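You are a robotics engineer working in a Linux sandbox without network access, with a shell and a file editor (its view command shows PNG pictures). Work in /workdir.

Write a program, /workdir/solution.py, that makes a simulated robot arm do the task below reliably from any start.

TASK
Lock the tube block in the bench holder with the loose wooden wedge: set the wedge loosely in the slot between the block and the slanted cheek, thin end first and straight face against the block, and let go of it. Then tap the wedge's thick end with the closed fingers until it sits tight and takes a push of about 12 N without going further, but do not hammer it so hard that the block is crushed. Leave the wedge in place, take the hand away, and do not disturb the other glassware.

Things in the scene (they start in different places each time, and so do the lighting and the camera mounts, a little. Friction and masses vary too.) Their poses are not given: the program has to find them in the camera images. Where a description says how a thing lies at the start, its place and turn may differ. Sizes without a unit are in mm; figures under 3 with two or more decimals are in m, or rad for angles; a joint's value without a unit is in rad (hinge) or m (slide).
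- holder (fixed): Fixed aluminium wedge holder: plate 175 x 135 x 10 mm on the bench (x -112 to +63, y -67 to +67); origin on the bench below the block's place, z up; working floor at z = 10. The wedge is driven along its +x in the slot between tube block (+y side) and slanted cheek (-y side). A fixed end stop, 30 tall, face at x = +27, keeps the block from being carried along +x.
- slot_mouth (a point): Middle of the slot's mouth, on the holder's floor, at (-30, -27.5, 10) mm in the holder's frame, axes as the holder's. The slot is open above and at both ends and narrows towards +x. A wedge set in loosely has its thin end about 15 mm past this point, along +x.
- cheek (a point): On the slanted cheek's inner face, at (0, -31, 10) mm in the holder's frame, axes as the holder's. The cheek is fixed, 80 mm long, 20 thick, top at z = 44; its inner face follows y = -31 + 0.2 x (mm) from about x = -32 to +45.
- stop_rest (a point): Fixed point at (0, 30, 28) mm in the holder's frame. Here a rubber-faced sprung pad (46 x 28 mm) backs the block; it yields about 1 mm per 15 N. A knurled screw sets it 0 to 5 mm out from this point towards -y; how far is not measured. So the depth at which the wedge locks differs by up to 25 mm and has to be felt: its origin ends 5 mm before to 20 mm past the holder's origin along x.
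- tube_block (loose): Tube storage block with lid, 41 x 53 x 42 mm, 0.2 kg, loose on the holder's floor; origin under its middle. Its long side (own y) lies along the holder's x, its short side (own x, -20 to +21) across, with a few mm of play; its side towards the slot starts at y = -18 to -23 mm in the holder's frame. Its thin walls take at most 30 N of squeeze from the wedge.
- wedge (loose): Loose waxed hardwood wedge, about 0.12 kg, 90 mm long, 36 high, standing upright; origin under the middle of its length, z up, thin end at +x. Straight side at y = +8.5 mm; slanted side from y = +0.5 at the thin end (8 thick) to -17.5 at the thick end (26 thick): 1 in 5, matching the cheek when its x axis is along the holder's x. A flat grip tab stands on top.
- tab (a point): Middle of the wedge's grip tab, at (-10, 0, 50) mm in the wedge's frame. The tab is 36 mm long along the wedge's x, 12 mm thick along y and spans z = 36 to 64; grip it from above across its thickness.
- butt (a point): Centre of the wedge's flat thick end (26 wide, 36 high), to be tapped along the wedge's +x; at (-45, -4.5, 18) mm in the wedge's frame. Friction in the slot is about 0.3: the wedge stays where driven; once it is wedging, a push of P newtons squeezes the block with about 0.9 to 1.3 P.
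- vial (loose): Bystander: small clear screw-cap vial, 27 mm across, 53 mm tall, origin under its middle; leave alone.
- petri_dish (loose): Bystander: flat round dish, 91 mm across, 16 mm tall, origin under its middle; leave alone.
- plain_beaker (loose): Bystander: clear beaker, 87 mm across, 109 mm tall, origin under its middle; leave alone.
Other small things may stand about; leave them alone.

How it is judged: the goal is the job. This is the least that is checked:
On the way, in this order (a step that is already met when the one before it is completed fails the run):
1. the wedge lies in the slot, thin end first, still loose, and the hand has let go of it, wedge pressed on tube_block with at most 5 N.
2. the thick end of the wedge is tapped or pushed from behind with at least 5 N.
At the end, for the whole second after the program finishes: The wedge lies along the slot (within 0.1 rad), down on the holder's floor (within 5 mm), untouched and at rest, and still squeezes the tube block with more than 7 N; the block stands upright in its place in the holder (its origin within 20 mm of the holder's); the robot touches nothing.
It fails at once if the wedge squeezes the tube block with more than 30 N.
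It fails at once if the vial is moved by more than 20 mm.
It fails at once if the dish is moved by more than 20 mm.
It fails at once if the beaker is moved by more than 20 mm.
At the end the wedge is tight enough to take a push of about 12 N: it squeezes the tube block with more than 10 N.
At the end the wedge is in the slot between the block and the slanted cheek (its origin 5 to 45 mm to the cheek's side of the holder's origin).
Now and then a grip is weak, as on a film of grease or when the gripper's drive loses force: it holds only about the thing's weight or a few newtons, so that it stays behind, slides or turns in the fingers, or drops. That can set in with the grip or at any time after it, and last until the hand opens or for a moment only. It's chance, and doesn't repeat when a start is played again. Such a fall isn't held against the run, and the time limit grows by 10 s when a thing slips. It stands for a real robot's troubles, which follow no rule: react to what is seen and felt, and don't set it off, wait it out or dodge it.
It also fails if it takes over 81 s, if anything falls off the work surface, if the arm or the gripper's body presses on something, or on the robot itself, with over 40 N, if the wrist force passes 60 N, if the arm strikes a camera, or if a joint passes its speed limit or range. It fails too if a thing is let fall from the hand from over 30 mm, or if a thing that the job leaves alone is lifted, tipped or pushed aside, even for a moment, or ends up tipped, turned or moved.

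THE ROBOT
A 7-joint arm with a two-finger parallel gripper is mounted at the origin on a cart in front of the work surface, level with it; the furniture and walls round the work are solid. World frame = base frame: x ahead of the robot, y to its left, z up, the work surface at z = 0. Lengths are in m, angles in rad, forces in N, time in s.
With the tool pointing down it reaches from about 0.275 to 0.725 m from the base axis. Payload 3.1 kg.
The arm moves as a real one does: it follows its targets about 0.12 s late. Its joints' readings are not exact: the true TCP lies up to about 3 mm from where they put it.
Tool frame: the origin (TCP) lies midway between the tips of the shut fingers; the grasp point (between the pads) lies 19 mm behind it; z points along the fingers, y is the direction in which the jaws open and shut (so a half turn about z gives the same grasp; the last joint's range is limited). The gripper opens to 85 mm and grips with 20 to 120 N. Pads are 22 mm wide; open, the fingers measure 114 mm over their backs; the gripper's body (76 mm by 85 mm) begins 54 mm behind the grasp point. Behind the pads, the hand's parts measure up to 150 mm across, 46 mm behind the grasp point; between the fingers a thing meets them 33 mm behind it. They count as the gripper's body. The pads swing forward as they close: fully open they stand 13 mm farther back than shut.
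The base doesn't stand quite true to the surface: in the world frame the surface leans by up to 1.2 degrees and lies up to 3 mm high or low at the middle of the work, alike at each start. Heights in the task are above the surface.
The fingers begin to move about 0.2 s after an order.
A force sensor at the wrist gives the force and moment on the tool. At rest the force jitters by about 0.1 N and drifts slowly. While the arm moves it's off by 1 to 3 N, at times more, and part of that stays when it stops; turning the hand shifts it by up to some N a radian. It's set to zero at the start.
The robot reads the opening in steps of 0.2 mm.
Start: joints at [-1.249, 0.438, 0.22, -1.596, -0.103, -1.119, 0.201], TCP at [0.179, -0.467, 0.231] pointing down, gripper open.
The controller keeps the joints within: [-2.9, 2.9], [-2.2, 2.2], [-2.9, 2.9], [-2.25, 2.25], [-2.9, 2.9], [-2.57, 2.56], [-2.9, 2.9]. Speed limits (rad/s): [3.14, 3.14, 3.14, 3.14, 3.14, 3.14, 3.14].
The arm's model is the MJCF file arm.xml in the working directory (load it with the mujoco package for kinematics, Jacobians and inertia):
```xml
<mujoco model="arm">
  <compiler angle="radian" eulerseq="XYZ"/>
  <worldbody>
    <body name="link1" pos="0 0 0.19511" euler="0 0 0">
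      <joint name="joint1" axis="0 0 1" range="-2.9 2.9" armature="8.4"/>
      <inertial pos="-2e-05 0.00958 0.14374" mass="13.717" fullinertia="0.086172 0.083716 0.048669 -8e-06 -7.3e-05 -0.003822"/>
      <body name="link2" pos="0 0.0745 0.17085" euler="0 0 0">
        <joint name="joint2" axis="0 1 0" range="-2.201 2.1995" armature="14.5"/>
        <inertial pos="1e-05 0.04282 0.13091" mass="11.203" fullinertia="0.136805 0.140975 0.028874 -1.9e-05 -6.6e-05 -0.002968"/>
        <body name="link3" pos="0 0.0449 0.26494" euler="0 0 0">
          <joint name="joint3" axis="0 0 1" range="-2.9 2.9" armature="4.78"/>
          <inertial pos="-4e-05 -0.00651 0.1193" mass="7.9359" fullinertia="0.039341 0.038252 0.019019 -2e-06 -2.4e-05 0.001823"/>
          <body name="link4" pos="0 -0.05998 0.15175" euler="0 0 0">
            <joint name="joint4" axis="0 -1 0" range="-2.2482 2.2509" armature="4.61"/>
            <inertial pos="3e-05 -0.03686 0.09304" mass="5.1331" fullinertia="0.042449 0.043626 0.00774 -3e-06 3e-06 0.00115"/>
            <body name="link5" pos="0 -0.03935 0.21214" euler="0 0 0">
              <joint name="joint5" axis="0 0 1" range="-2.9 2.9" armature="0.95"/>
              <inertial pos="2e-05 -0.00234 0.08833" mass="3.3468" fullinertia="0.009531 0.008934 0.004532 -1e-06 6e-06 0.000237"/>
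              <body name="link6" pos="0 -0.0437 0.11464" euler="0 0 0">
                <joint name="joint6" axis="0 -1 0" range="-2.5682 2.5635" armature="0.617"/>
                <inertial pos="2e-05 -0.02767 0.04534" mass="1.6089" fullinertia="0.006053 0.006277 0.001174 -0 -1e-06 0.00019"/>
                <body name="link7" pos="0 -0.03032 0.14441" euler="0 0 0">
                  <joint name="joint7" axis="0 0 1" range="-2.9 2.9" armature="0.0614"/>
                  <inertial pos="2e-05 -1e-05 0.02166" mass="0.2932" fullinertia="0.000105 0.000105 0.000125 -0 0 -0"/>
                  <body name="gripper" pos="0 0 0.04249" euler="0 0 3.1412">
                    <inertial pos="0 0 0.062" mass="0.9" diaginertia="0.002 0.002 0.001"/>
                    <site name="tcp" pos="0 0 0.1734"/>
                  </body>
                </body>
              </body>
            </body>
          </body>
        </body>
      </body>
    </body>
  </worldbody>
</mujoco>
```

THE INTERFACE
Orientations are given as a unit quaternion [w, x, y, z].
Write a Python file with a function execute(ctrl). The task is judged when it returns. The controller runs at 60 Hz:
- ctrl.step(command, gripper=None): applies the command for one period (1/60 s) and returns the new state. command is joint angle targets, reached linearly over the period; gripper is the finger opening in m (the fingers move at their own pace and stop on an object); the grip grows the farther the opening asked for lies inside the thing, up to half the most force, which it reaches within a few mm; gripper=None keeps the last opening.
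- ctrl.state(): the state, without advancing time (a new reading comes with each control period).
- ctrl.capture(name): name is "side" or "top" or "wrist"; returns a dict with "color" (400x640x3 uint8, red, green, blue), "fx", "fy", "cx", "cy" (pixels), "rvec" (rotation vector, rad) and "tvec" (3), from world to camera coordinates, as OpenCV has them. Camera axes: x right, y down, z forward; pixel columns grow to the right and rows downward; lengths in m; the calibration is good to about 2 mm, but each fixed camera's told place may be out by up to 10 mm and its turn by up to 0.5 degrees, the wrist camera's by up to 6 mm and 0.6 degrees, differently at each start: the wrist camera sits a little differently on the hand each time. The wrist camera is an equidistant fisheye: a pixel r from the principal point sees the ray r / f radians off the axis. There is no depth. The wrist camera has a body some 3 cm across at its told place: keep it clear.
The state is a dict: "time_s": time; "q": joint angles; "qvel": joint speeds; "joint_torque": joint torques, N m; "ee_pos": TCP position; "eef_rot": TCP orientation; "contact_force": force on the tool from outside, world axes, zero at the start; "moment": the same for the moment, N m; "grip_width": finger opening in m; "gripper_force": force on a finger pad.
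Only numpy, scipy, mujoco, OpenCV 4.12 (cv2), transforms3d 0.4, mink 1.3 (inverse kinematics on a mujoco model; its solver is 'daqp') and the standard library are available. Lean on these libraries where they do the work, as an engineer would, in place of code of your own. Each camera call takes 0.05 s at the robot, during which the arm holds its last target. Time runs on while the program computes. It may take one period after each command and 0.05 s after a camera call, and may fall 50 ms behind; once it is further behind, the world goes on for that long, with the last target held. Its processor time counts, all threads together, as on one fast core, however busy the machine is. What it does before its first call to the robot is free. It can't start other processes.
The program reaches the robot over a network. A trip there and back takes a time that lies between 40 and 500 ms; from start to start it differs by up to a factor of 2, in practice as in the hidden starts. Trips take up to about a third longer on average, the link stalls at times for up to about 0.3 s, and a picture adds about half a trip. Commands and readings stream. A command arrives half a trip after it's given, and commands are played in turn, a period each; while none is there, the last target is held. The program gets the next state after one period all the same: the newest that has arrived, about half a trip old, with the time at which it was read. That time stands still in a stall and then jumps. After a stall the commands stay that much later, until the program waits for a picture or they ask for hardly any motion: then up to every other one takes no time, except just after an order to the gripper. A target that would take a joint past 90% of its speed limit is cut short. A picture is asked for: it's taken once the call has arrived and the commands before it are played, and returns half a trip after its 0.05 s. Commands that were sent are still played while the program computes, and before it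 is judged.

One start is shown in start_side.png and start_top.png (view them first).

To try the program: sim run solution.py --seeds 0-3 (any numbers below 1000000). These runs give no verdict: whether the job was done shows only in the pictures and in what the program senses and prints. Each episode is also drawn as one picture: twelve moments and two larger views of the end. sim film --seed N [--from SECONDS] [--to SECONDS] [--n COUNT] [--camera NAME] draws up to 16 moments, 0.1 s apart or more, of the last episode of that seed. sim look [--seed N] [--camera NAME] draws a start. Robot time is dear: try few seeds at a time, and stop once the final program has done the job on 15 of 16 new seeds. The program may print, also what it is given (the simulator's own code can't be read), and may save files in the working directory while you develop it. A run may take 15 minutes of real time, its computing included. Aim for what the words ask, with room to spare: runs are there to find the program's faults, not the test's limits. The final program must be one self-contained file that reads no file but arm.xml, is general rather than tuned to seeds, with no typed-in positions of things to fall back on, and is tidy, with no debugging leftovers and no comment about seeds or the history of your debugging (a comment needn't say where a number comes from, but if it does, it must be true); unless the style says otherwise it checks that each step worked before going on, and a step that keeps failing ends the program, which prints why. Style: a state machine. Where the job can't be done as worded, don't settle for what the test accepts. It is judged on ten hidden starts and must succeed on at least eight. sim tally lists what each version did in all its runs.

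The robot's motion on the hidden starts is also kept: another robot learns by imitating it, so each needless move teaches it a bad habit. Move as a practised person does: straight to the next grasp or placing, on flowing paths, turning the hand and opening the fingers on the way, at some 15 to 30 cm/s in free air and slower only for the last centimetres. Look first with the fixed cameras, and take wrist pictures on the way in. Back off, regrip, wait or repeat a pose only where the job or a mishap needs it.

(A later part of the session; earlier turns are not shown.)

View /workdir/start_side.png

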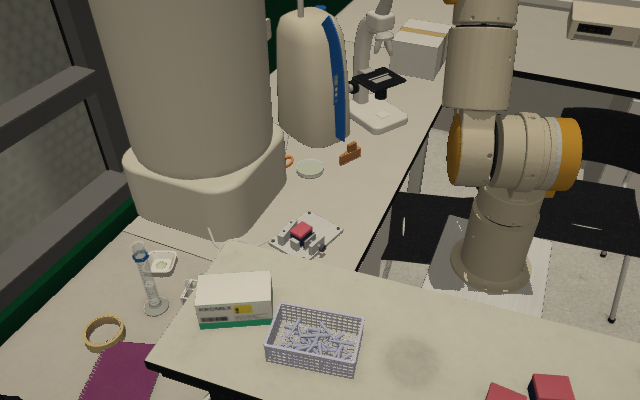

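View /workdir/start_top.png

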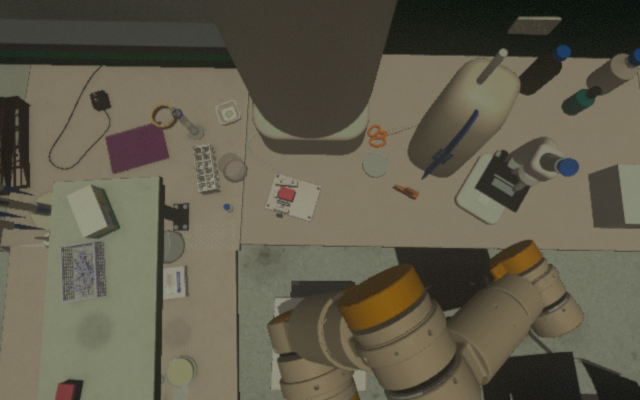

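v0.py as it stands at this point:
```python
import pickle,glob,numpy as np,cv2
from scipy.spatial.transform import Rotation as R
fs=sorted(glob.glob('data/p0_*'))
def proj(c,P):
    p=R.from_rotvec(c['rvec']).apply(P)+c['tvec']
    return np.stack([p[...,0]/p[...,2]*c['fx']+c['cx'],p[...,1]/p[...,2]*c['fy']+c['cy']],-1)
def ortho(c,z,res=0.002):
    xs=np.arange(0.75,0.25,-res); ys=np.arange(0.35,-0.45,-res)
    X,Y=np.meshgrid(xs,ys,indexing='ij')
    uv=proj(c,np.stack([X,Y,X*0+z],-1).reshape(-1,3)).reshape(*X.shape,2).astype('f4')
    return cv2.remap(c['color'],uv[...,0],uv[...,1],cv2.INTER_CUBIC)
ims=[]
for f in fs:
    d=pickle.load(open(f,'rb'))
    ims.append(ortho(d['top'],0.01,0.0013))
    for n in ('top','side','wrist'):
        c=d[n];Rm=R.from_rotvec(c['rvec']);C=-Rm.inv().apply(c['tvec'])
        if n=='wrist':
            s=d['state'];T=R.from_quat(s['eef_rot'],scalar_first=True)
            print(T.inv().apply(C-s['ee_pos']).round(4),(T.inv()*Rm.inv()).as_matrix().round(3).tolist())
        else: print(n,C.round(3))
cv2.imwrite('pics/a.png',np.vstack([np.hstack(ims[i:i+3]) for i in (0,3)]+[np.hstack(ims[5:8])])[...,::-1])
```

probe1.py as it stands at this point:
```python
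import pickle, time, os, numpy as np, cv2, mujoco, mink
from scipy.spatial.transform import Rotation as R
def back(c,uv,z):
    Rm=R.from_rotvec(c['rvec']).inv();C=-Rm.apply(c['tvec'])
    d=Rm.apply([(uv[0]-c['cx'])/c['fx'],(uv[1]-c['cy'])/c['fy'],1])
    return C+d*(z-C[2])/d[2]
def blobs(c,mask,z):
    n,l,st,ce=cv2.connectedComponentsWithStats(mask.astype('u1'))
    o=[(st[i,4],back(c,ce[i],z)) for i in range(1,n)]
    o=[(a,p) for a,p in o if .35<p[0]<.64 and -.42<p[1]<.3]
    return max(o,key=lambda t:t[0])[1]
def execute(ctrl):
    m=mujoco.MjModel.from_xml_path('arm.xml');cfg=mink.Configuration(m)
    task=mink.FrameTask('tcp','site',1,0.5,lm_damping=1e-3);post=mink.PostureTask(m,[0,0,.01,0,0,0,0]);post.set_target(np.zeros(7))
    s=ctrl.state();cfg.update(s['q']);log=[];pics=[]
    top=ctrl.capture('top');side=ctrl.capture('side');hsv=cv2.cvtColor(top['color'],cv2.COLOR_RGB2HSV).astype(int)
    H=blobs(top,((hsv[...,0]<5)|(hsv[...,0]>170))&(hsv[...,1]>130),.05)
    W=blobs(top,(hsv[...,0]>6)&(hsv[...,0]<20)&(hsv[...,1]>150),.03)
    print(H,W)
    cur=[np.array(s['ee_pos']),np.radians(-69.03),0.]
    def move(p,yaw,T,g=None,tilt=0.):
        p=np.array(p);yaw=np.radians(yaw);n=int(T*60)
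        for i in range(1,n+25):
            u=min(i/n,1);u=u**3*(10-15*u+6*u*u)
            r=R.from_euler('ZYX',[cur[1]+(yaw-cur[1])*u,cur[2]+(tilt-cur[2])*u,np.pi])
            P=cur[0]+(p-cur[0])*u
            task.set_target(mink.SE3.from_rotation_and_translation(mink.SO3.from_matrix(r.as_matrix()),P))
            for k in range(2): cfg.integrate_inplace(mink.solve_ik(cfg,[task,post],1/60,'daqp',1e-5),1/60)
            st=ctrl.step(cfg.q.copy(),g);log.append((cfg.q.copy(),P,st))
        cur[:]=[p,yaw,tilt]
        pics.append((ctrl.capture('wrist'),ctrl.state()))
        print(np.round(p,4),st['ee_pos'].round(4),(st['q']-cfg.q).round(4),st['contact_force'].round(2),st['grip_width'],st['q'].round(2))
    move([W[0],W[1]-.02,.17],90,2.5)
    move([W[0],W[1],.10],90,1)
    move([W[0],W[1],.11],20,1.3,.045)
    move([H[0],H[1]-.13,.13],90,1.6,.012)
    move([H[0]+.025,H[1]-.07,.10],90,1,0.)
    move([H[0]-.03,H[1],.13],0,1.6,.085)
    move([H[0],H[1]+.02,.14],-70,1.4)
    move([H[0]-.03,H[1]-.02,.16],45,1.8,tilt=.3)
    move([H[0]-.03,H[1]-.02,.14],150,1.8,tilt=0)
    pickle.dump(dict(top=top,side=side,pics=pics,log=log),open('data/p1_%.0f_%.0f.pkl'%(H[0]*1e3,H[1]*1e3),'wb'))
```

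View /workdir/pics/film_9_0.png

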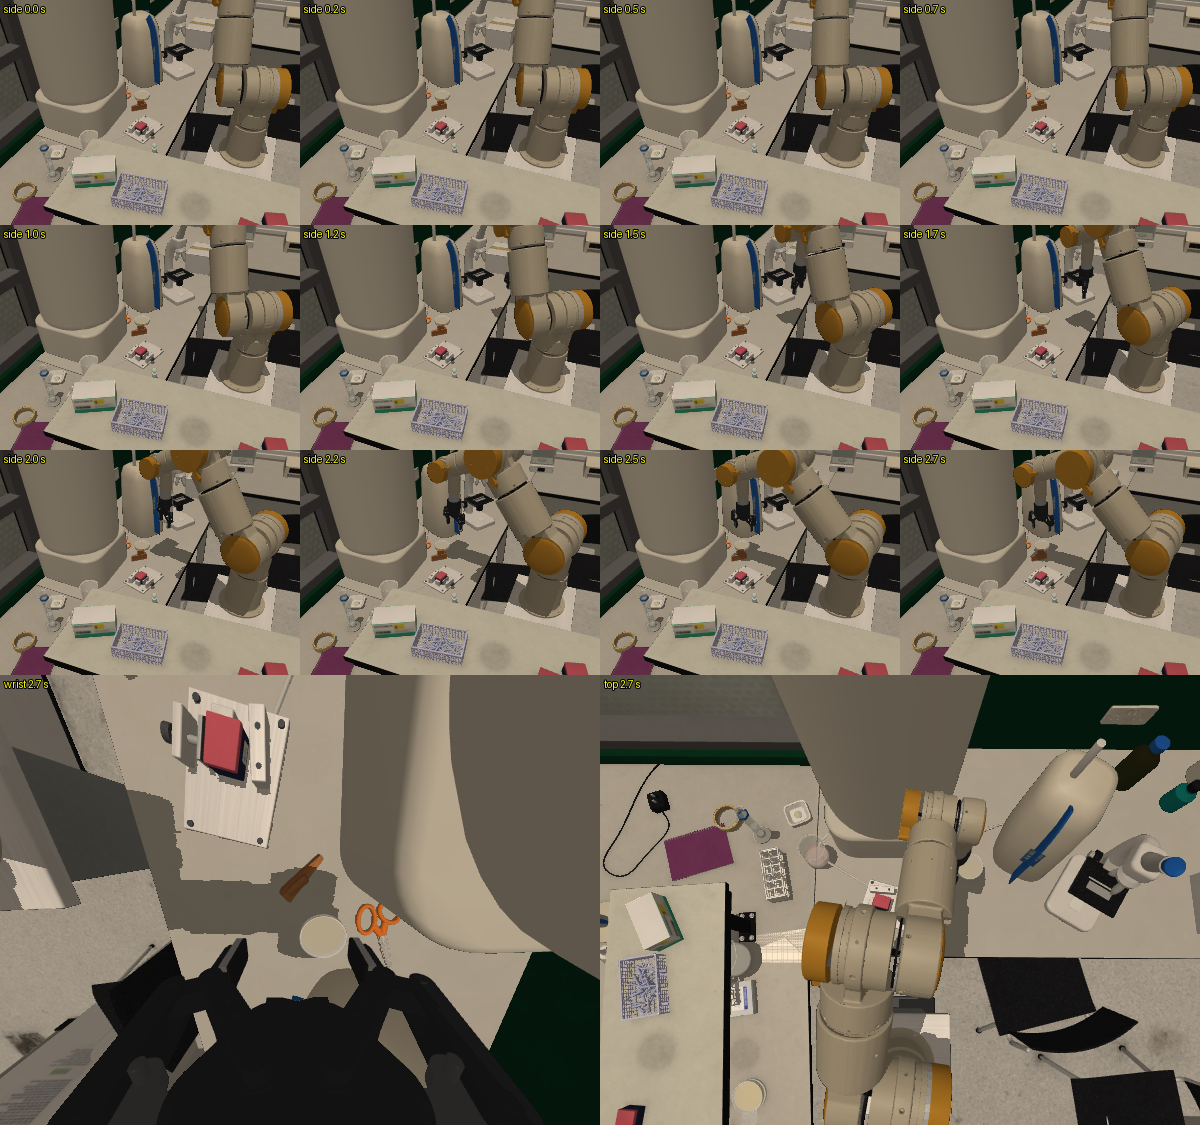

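```bash
cd /workdir; mkdir -p looks; for s in $(seq 0 59); do f=$(sim look --seed $s --camera top | awk '{print $2}'); mv $f looks/top_$s.png; done; cat > v1.py <<'E'
import pickle,glob,numpy as np,cv2
from scipy.spatial.transform import Rotation as R
exec(open('v0.py').read().split('ims=[]')[0])
d=pickle.load(open(fs[1],'rb'));c=d['top']
sift=cv2.SIFT_create(contrastThreshold=0.02)
g=lambda im:cv2.equalizeHist(cv2.cvtColor(im,cv2.COLOR_RGB2GRAY))
mask=np.zeros((400,640),'u1');mask[60:250]=1
k0,d0=sift.detectAndCompute(g(c['color']),mask)
ims=[]
for s in range(60):
    im=cv2.imread(f'looks/top_{s}.png')[...,::-1].copy()
    k,dd=sift.detectAndCompute(g(im),None)
    ms=[a for a,b in cv2.BFMatcher().knnMatch(d0,dd,2) if a.distance<.75*b.distance]
    Hm,_=cv2.estimateAffinePartial2D(np.float32([k[m.trainIdx].pt for m in ms]),np.float32([k0[m.queryIdx].pt for m in ms]),ransacReprojThreshold=2)
    c2=dict(c);c2['color']=cv2.warpAffine(im,Hm,(640,400))
    o=ortho(c2,.01,.0026);cv2.putText(o,str(s),(5,20),0,.6,(255,255,0),2);ims.append(o)
cv2.imwrite('pics/a.png',np.vstack([np.hstack(ims[i:i+6]) for i in range(0,60,6)])[...,::-1])
E
python v1.py
```

View /workdir/pics/a.png

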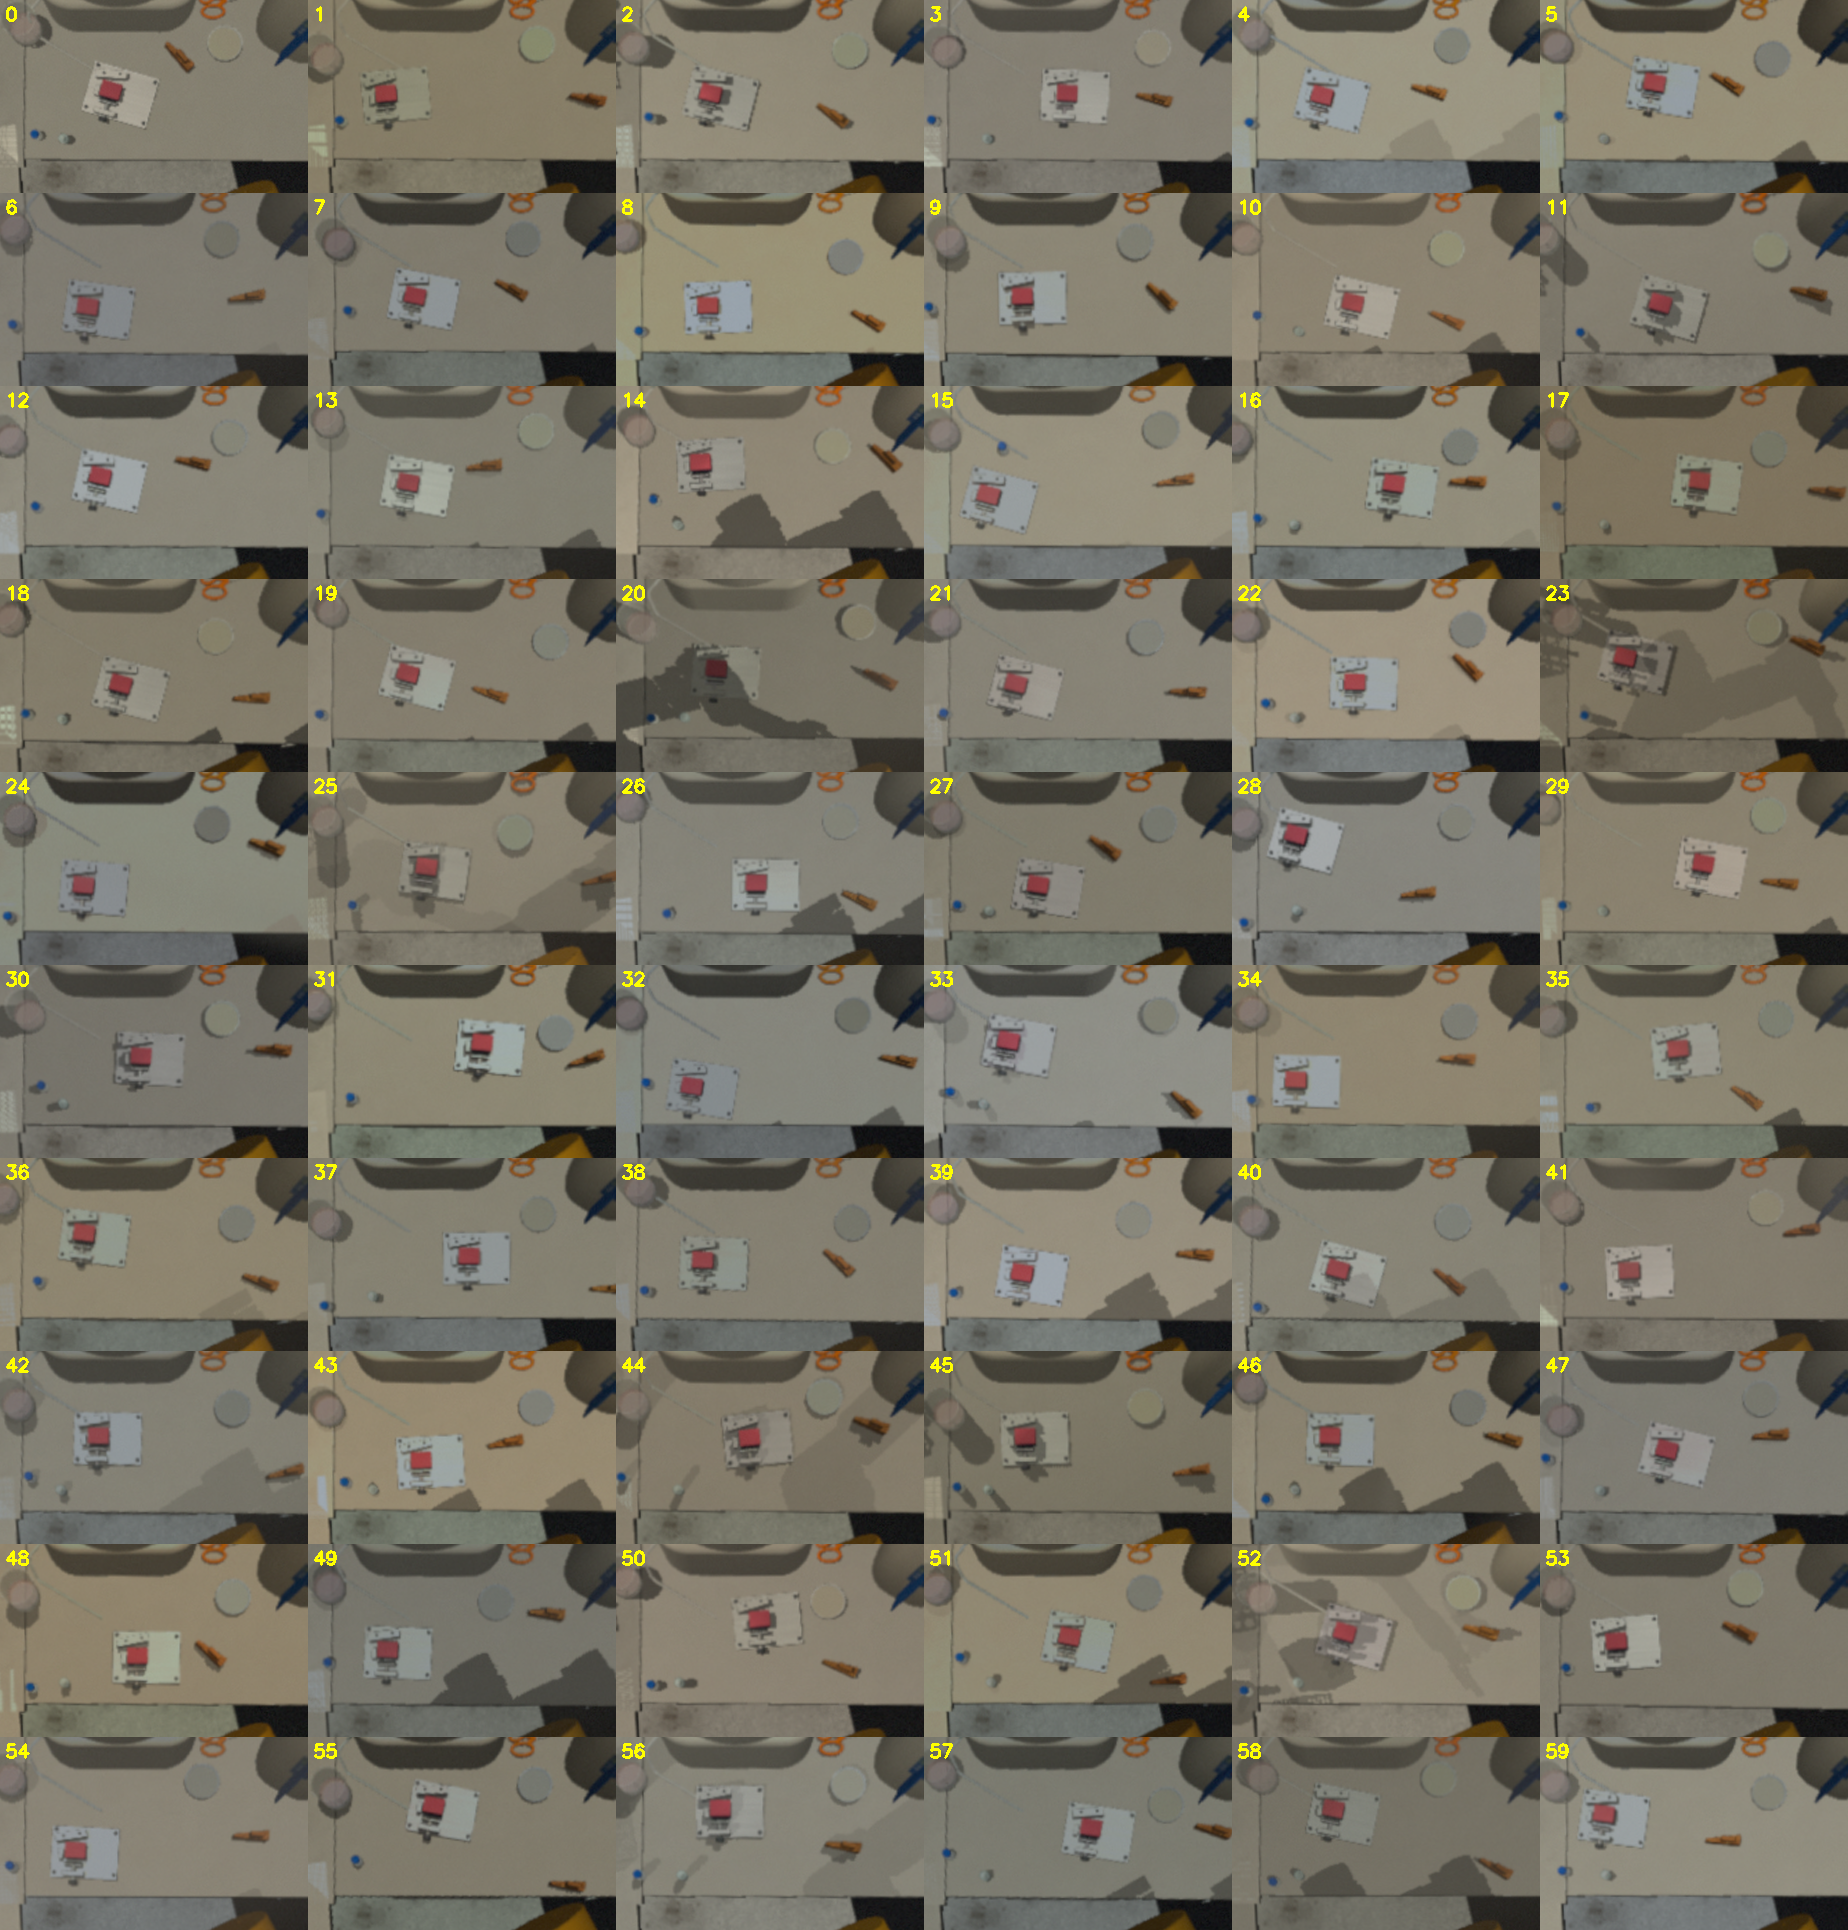

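```bash
cd /workdir; cat > v2.py <<'E'
exec(open('v0.py').read().split('ims=[]')[0])
d=pickle.load(open(fs[1],'rb'))
def crop(im,x0,y0,x1,y1,k):
    o=cv2.resize(im[y0:y1,x0:x1],None,fx=k,fy=k,interpolation=cv2.INTER_CUBIC)
    for x in range(x0,x1,20): cv2.line(o,((x-x0)*k,0),((x-x0)*k,8),(255,255,0));cv2.putText(o,str(x),((x-x0)*k,20),0,.4,(255,255,0))
    for y in range(y0,y1,20): cv2.line(o,(0,(y-y0)*k),(8,(y-y0)*k),(255,255,0));cv2.putText(o,str(y),(10,(y-y0)*k+4),0,.4,(255,255,0))
    return o
cv2.imwrite('pics/a.png',np.hstack([crop(d['top']['color'],380,20,620,240,4),crop(d['side']['color'],240,0,460,220,4)])[...,::-1])
E
python v2.py
```

View /workdir/pics/a.png

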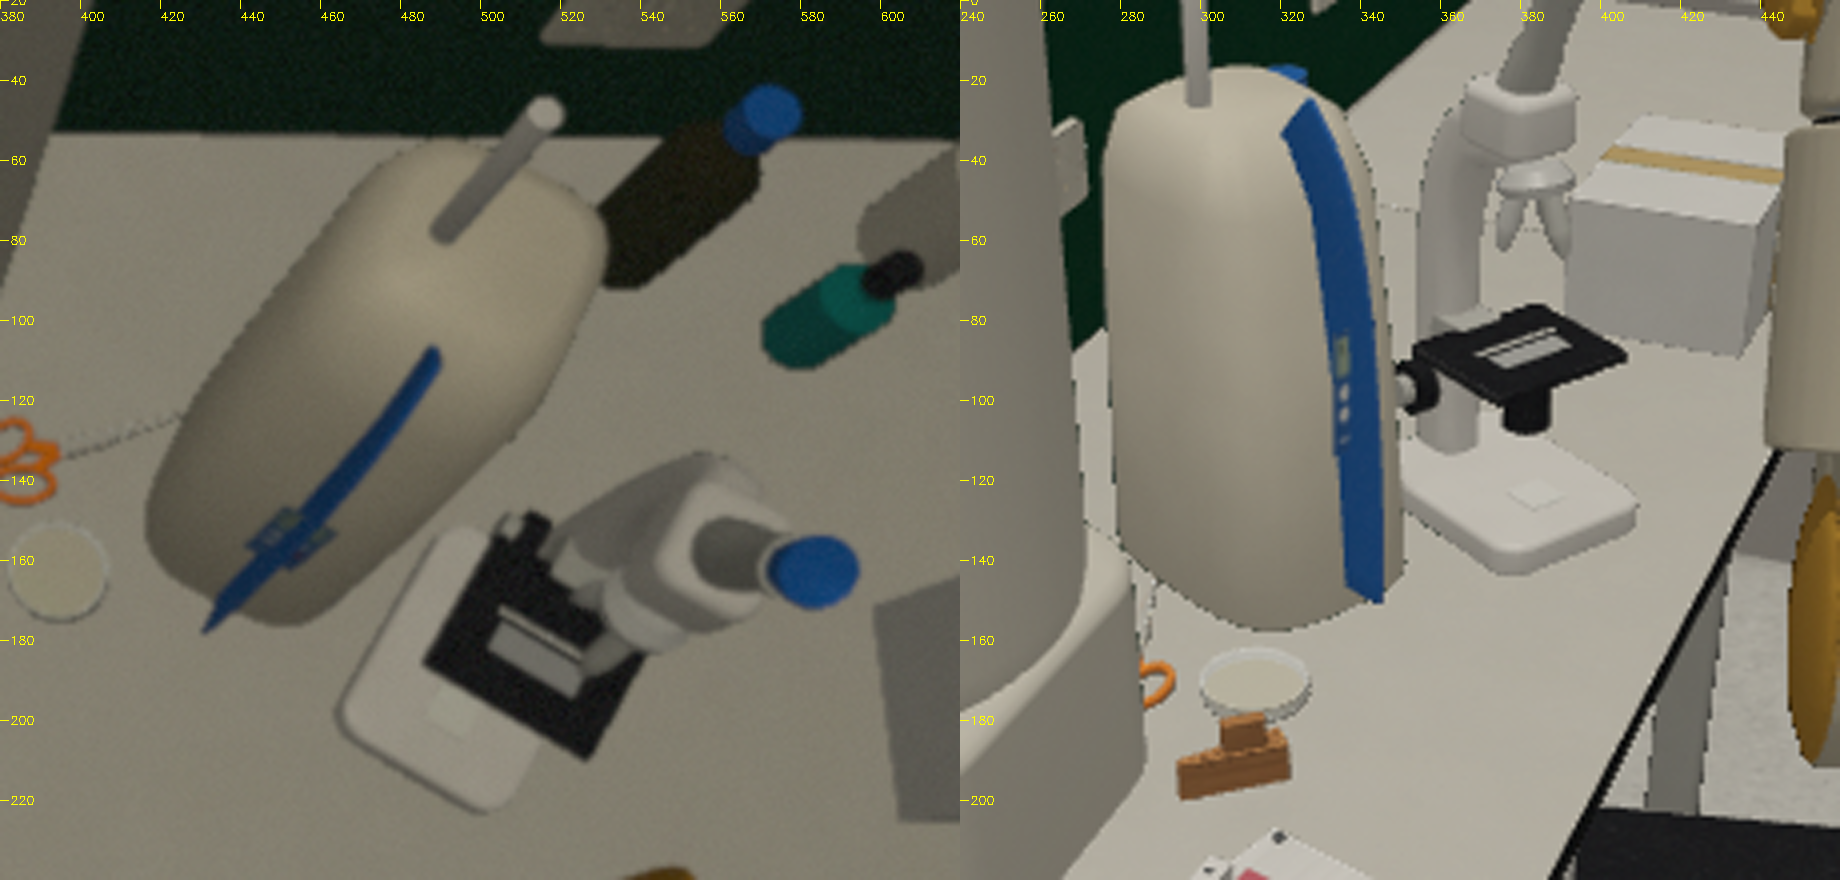

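```bash
cd /workdir; cat > v3.py <<'E'
exec(open('v0.py').read().split('ims=[]')[0])
d=pickle.load(open(fs[1],'rb'))
def ray(c,uv):
    Rm=R.from_rotvec(c['rvec']).inv();C=-Rm.apply(c['tvec']);v=Rm.apply([(uv[0]-c['cx'])/c['fx'],(uv[1]-c['cy'])/c['fy'],1]);return C,v/np.linalg.norm(v)
def tri(a,b):
    A=0;B=0
    for C,v in (ray(d['top'],a),ray(d['side'],b)):
        P=np.eye(3)-np.outer(v,v);A=A+P;B=B+P@C
    return np.linalg.solve(A,B).round(3)
T=lambda x,y:(380+x/4,20+y/4);S=lambda x,y:(240+(x-960)/4,y/4)
for n,a,b in [('fin bottom',(204,632),(1383,602)),('fin top',(435,350),(1310,100)),('rod base',(442,232),(1198,103)),('stage near',(423,662),(1505,395)),('stage far',(587,760),(1627,352)),('foot',(337,712),(1515,560)),('foot2',(490,808),(1635,510)),('head',(690,640),(1575,110))]:
    print(n,tri(T(*a),S(*b)))
def pl(c,uv,z):
    C,v=ray(c,uv);return (C+v*(z-C[2])/v[2]).round(3)
for p in [(147,520),(165,570),(215,600),(280,625),(330,610)]: print('purifier base',pl(d['top'],T(*p),0))
for p in [(1120,550),(1200,610),(1280,630),(1350,615),(1402,570)]: print('purifier base s',pl(d['side'],S(*p),0))
for p in [(1145,770),(1070,875)]: print('tank base s',pl(d['side'],S(*p),0))
import mujoco
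m=mujoco.MjModel.from_xml_path('arm.xml');D=mujoco.MjData(m);D.qpos[:]=d['state']['q'];mujoco.mj_kinematics(m,D);print(D.xpos.round(3),D.site_xpos,d['state']['ee_pos'])
E
python v3.py; sim film --seed 0 --from 2.4 --to 2.68 --n 2 --camera top
```

```text
fin bottom [ 0.576 -0.371  0.   ]
fin top [ 0.668 -0.413  0.42 ]
rod base [ 0.771 -0.435  0.393]
stage near [ 0.519 -0.507  0.148]
stage far [ 0.443 -0.635  0.144]
foot [ 0.5   -0.492 -0.007]
foot2 [ 0.419 -0.625 -0.009]
head [ 0.494 -0.587  0.375]
purifier base [ 0.688 -0.321  0.   ]
purifier base [ 0.641 -0.336  0.   ]
purifier base [ 0.612 -0.381  0.   ]
purifier base [ 0.589 -0.44   0.   ]
purifier base [ 0.603 -0.487  0.   ]
purifier base s [ 0.822 -0.357  0.   ]
purifier base s [ 0.713 -0.297  0.   ]
purifier base s [ 0.636 -0.296  0.   ]
purifier base s [ 0.589 -0.341  0.   ]
purifier base s [ 0.574 -0.427  0.   ]
tank base s [ 0.653 -0.074  0.   ]
tank base s [0.647 0.062 0.   ]
[[ 0.     0.     0.   ]
 [ 0.     0.     0.195]
 [ 0.071  0.024  0.366]
 [ 0.149 -0.07   0.605]
 [ 0.118 -0.162  0.736]
 [ 0.187 -0.342  0.639]
 [ 0.205 -0.452  0.588]
 [ 0.179 -0.467  0.443]
 [ 0.179 -0.467  0.401]] [[ 0.17918605 -0.46554418  0.22744123]] [ 0.17918605 -0.46554418  0.22744123]
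picture: /workdir/pics/part_0_0.png
```

```bash
cd /workdir; for s in 14 23 41 25 37 31; do f=$(sim look --seed $s --camera side | awk '{print $2}'); mv $f looks/side_$s.png; done; python - <<'E'
import cv2,numpy as np
r=[]
for s in (14,23,41,25,37,31):
    a=cv2.imread(f'looks/top_{s}.png')[110:230,360:510];b=cv2.imread(f'looks/side_{s}.png')[90:210,270:420]
    r.append(cv2.resize(np.vstack([a,b]),None,fx=4,fy=4,interpolation=cv2.INTER_CUBIC))
cv2.imwrite('pics/a.png',np.vstack([np.hstack(r[:3]),np.hstack(r[3:])]))
E
```

View /workdir/pics/a.png

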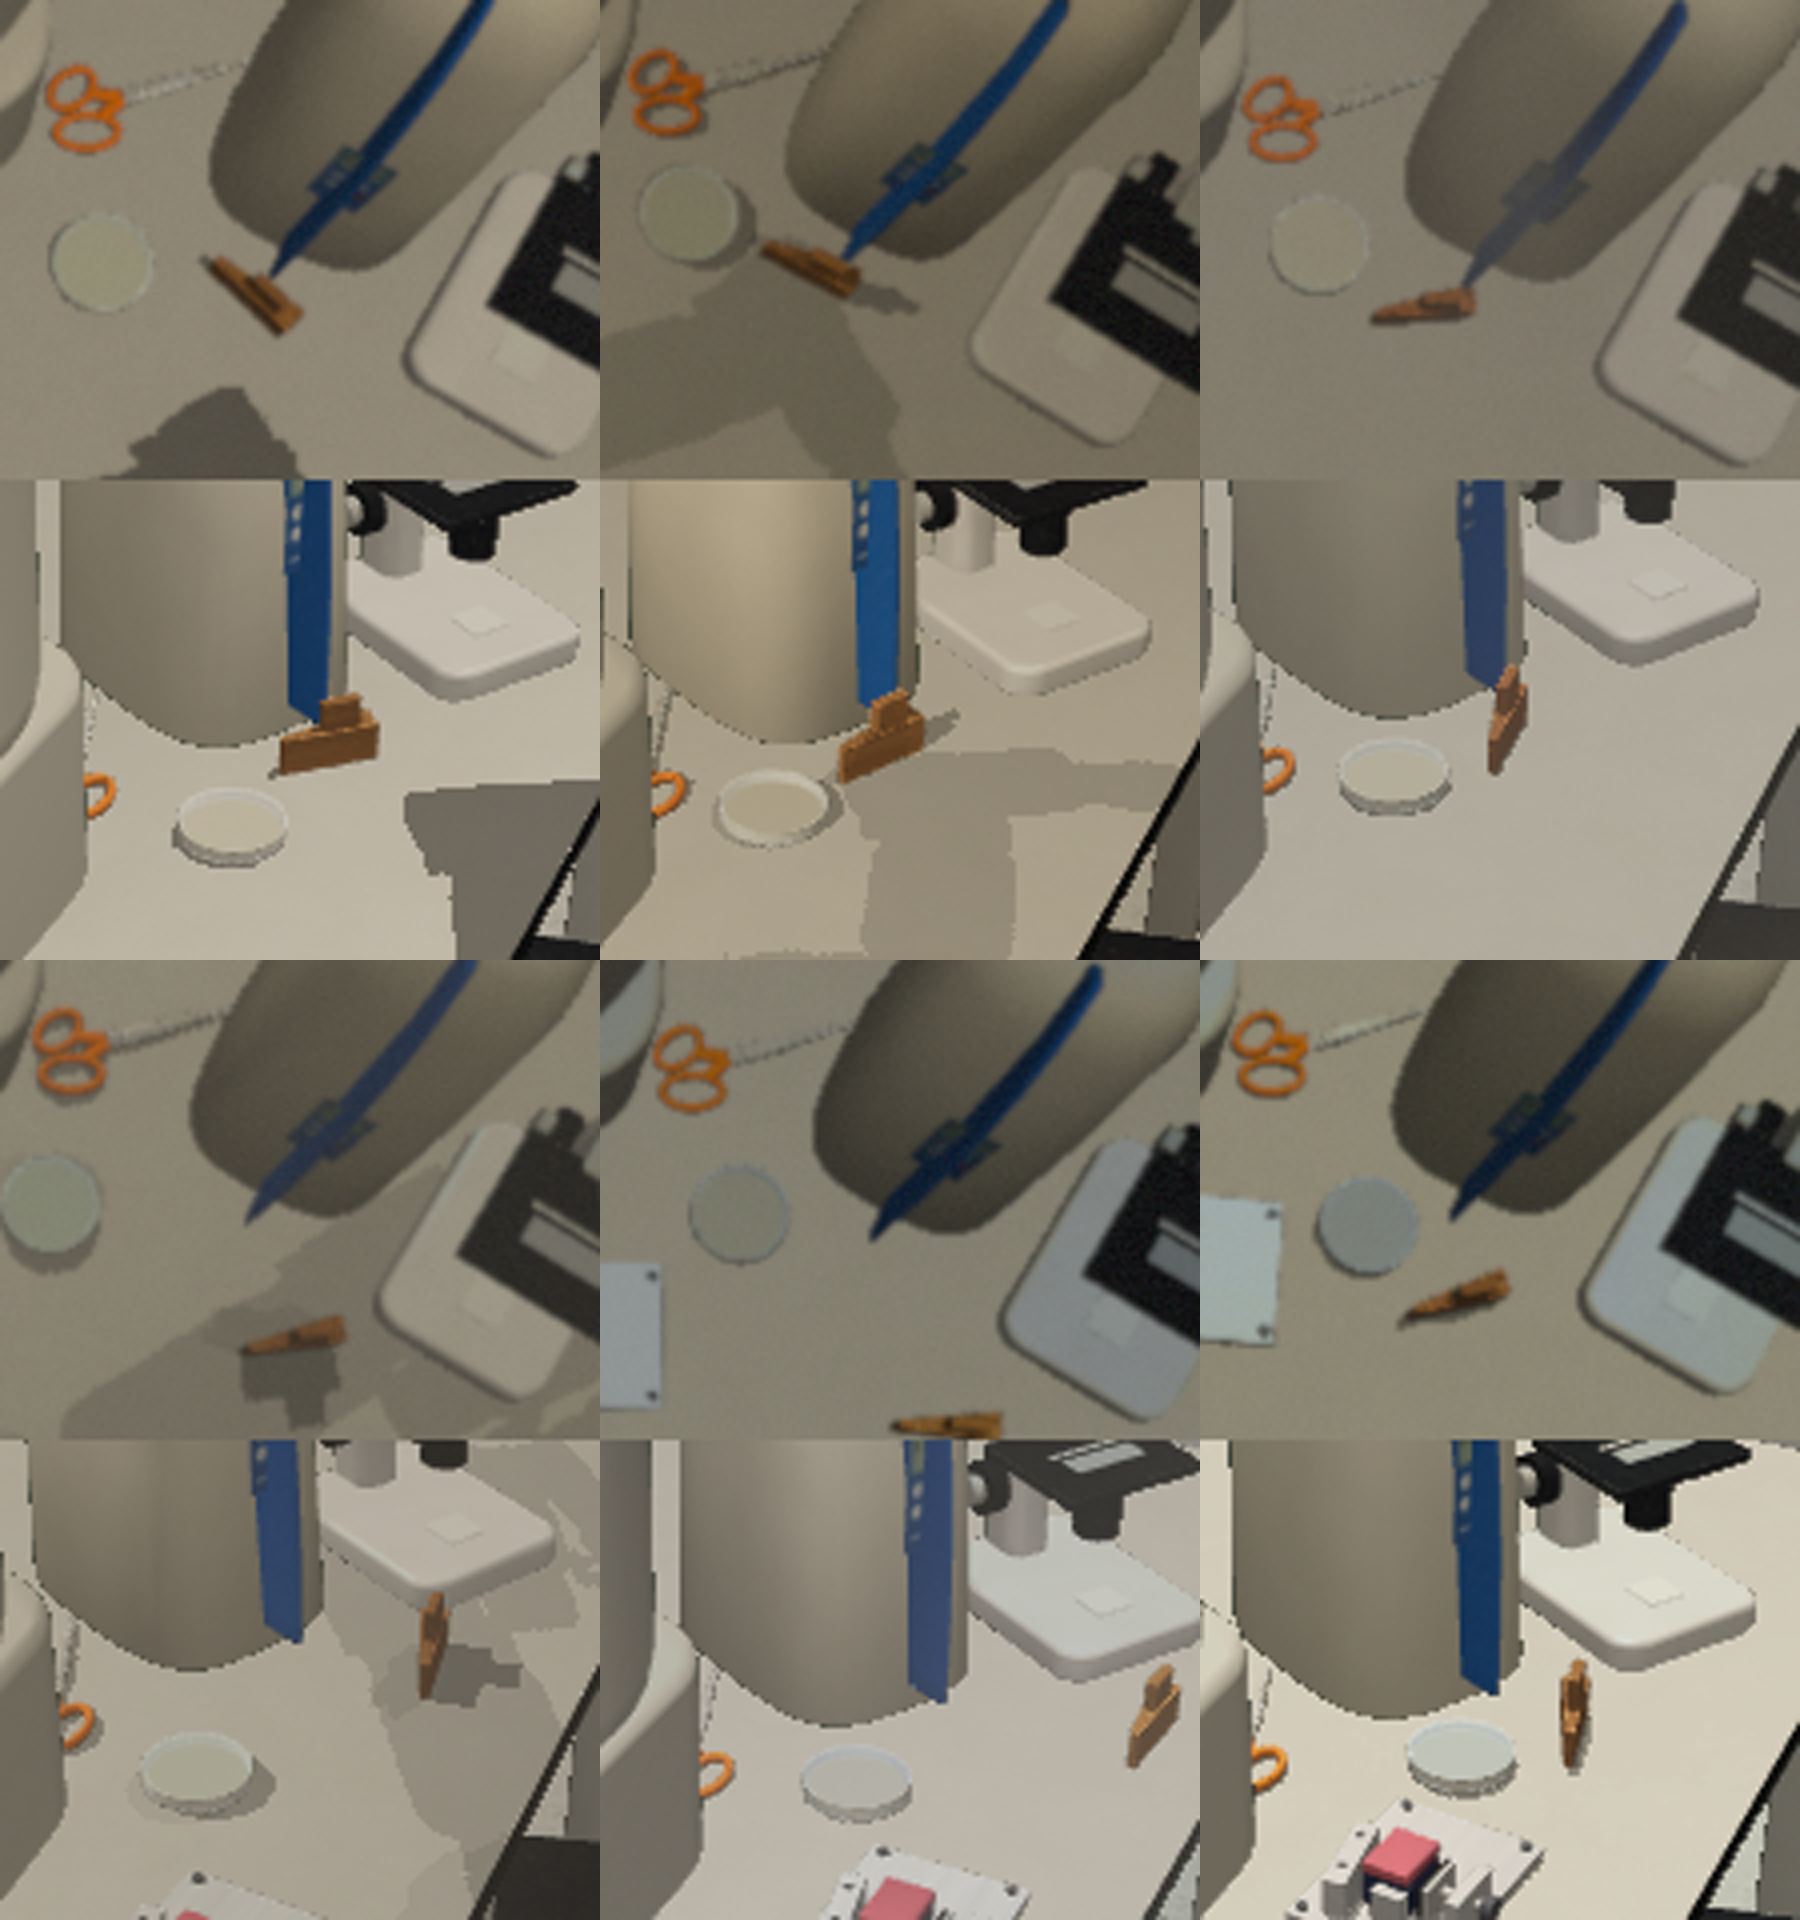

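```bash
cd /workdir; sed -i "s/pics.append((ctrl.capture('wrist'),ctrl.state()))/pics.append((ctrl.capture('wrist'),ctrl.state(),ctrl.capture('top'),ctrl.capture('side')))/" probe1.py; sim run probe1.py --seeds 3; ls data pics
cat > v4.py <<'E'
import pickle,glob,cv2,numpy as np,sys
d=pickle.load(open(sys.argv[1],'rb'))
ims=[p[0]['color'] for p in d['pics']]
cv2.imwrite('pics/a.png',np.vstack([np.hstack(ims[i:i+3]) for i in (0,3,6)])[...,::-1])
E
python v4.py data/p1_*
```

View /workdir/pics/a.png

```text
seed 3: ran (24.72 s)
  peaks (forces smoothed over 0.04 s; joint_speed as a share of its limit): {'wrist_N': 1.67, 'joint_speed': 0.76}
  printed:
    [ 0.49742537 -0.02813727  0.05      ] [ 0.48799986 -0.25906177  0.03      ]
    [ 0.488  -0.2791  0.17  ] [ 0.4879 -0.2793  0.1698] [-0.0007  0.0001  0.0005 -0.0004 -0.0004  0.0006  0.0001] [-1.27 -1.16 -0.37] 0.085376 [-0.42  0.71  0.   -1.35 -0.   -1.08 -1.99]
    [ 0.488  -0.2591  0.1   ] [ 0.4883 -0.2592  0.1003] [-0.0001 -0.0004  0.      0.0005  0.0002 -0.0002 -0.0001] [-1.22 -0.87 -0.19] 0.085376 [-0.39  0.78  0.   -1.46  0.   -0.9  -1.96]
    [ 0.488  -0.2591  0.11  ] [ 0.4874 -0.2588  0.1087] [-0.0001  0.0018 -0.     -0.0014  0.0002  0.0017 -0.0002] [-1.08 -0.16 -0.1 ] 0.04508 [-0.39  0.77 -0.   -1.45  0.   -0.92 -0.74]
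    [ 0.4974 -0.1581  0.13  ] [ 0.4976 -0.1582  0.1305] [ 0.     -0.0006 -0.0002  0.0009  0.0002 -0.0011  0.0003] [-1.58 -0.98 -0.02] 0.01196 [-0.2   0.68 -0.   -1.55  0.   -0.91 -1.77]
    [ 0.5224 -0.0981  0.1   ] [ 0.5223 -0.0983  0.1001] [-0.0004 -0.0003 -0.0001 -0.0003  0.0001 -0.      0.    ] [-1.32 -0.94 -0.18] 0.0 [-0.08  0.74 -0.   -1.54  0.   -0.86 -1.65]
    [ 0.4674 -0.0281  0.13  ] [ 0.4679 -0.0283  0.1297] [ 0.0002  0.0015 -0.0005  0.0014  0.0001  0.     -0.0001] [-1.06  0.27 -0.38] 0.085008 [ 0.06  0.58 -0.   -1.75  0.   -0.81  0.06]
    [ 0.4974 -0.0081  0.14  ] [ 0.4974 -0.0085  0.1404] [-0.0004 -0.0015 -0.0004 -0.0015  0.0002  0.0015 -0.0001] [-0.03  0.04 -0.22] 0.085008 [ 0.09  0.61 -0.   -1.64  0.   -0.89  1.31]
    [ 0.4674 -0.0481  0.16  ] [ 0.4675 -0.0481  0.1597] [-0.0007  0.0012  0.0007  0.0013  0.0002 -0.0011  0.0003] [-1.29 -0.48  0.05] 0.085008 [ 0.15  0.7   0.   -1.5  -0.19 -1.19 -0.54]
    [ 0.4674 -0.0481  0.14  ] [ 0.4676 -0.0476  0.1406] [ 0.0019 -0.0021  0.0002 -0.0017 -0.0015  0.0015  0.0001] [-0.47 -1.19 -0.31] 0.085008 [ 0.01  0.56  0.   -1.74 -0.   -0.84 -2.61]
seed 3 drawn, picture: /workdir/pics/film_10_3.png
1 run
data:
p0_0_984.pkl
p0_1_981.pkl
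p0_2_988.pkl
p0_3_985.pkl
p0_4_1021.pkl
p0_5_1015.pkl
p0_6_1018.pkl
p0_7_1024.pkl
p1_497_-28.pkl

pics:
a.png
film_10_3.png
film_9_0.png
look_1.png
look_2.png
look_3.png
look_4.png
look_5.png
part_0_0.png
```

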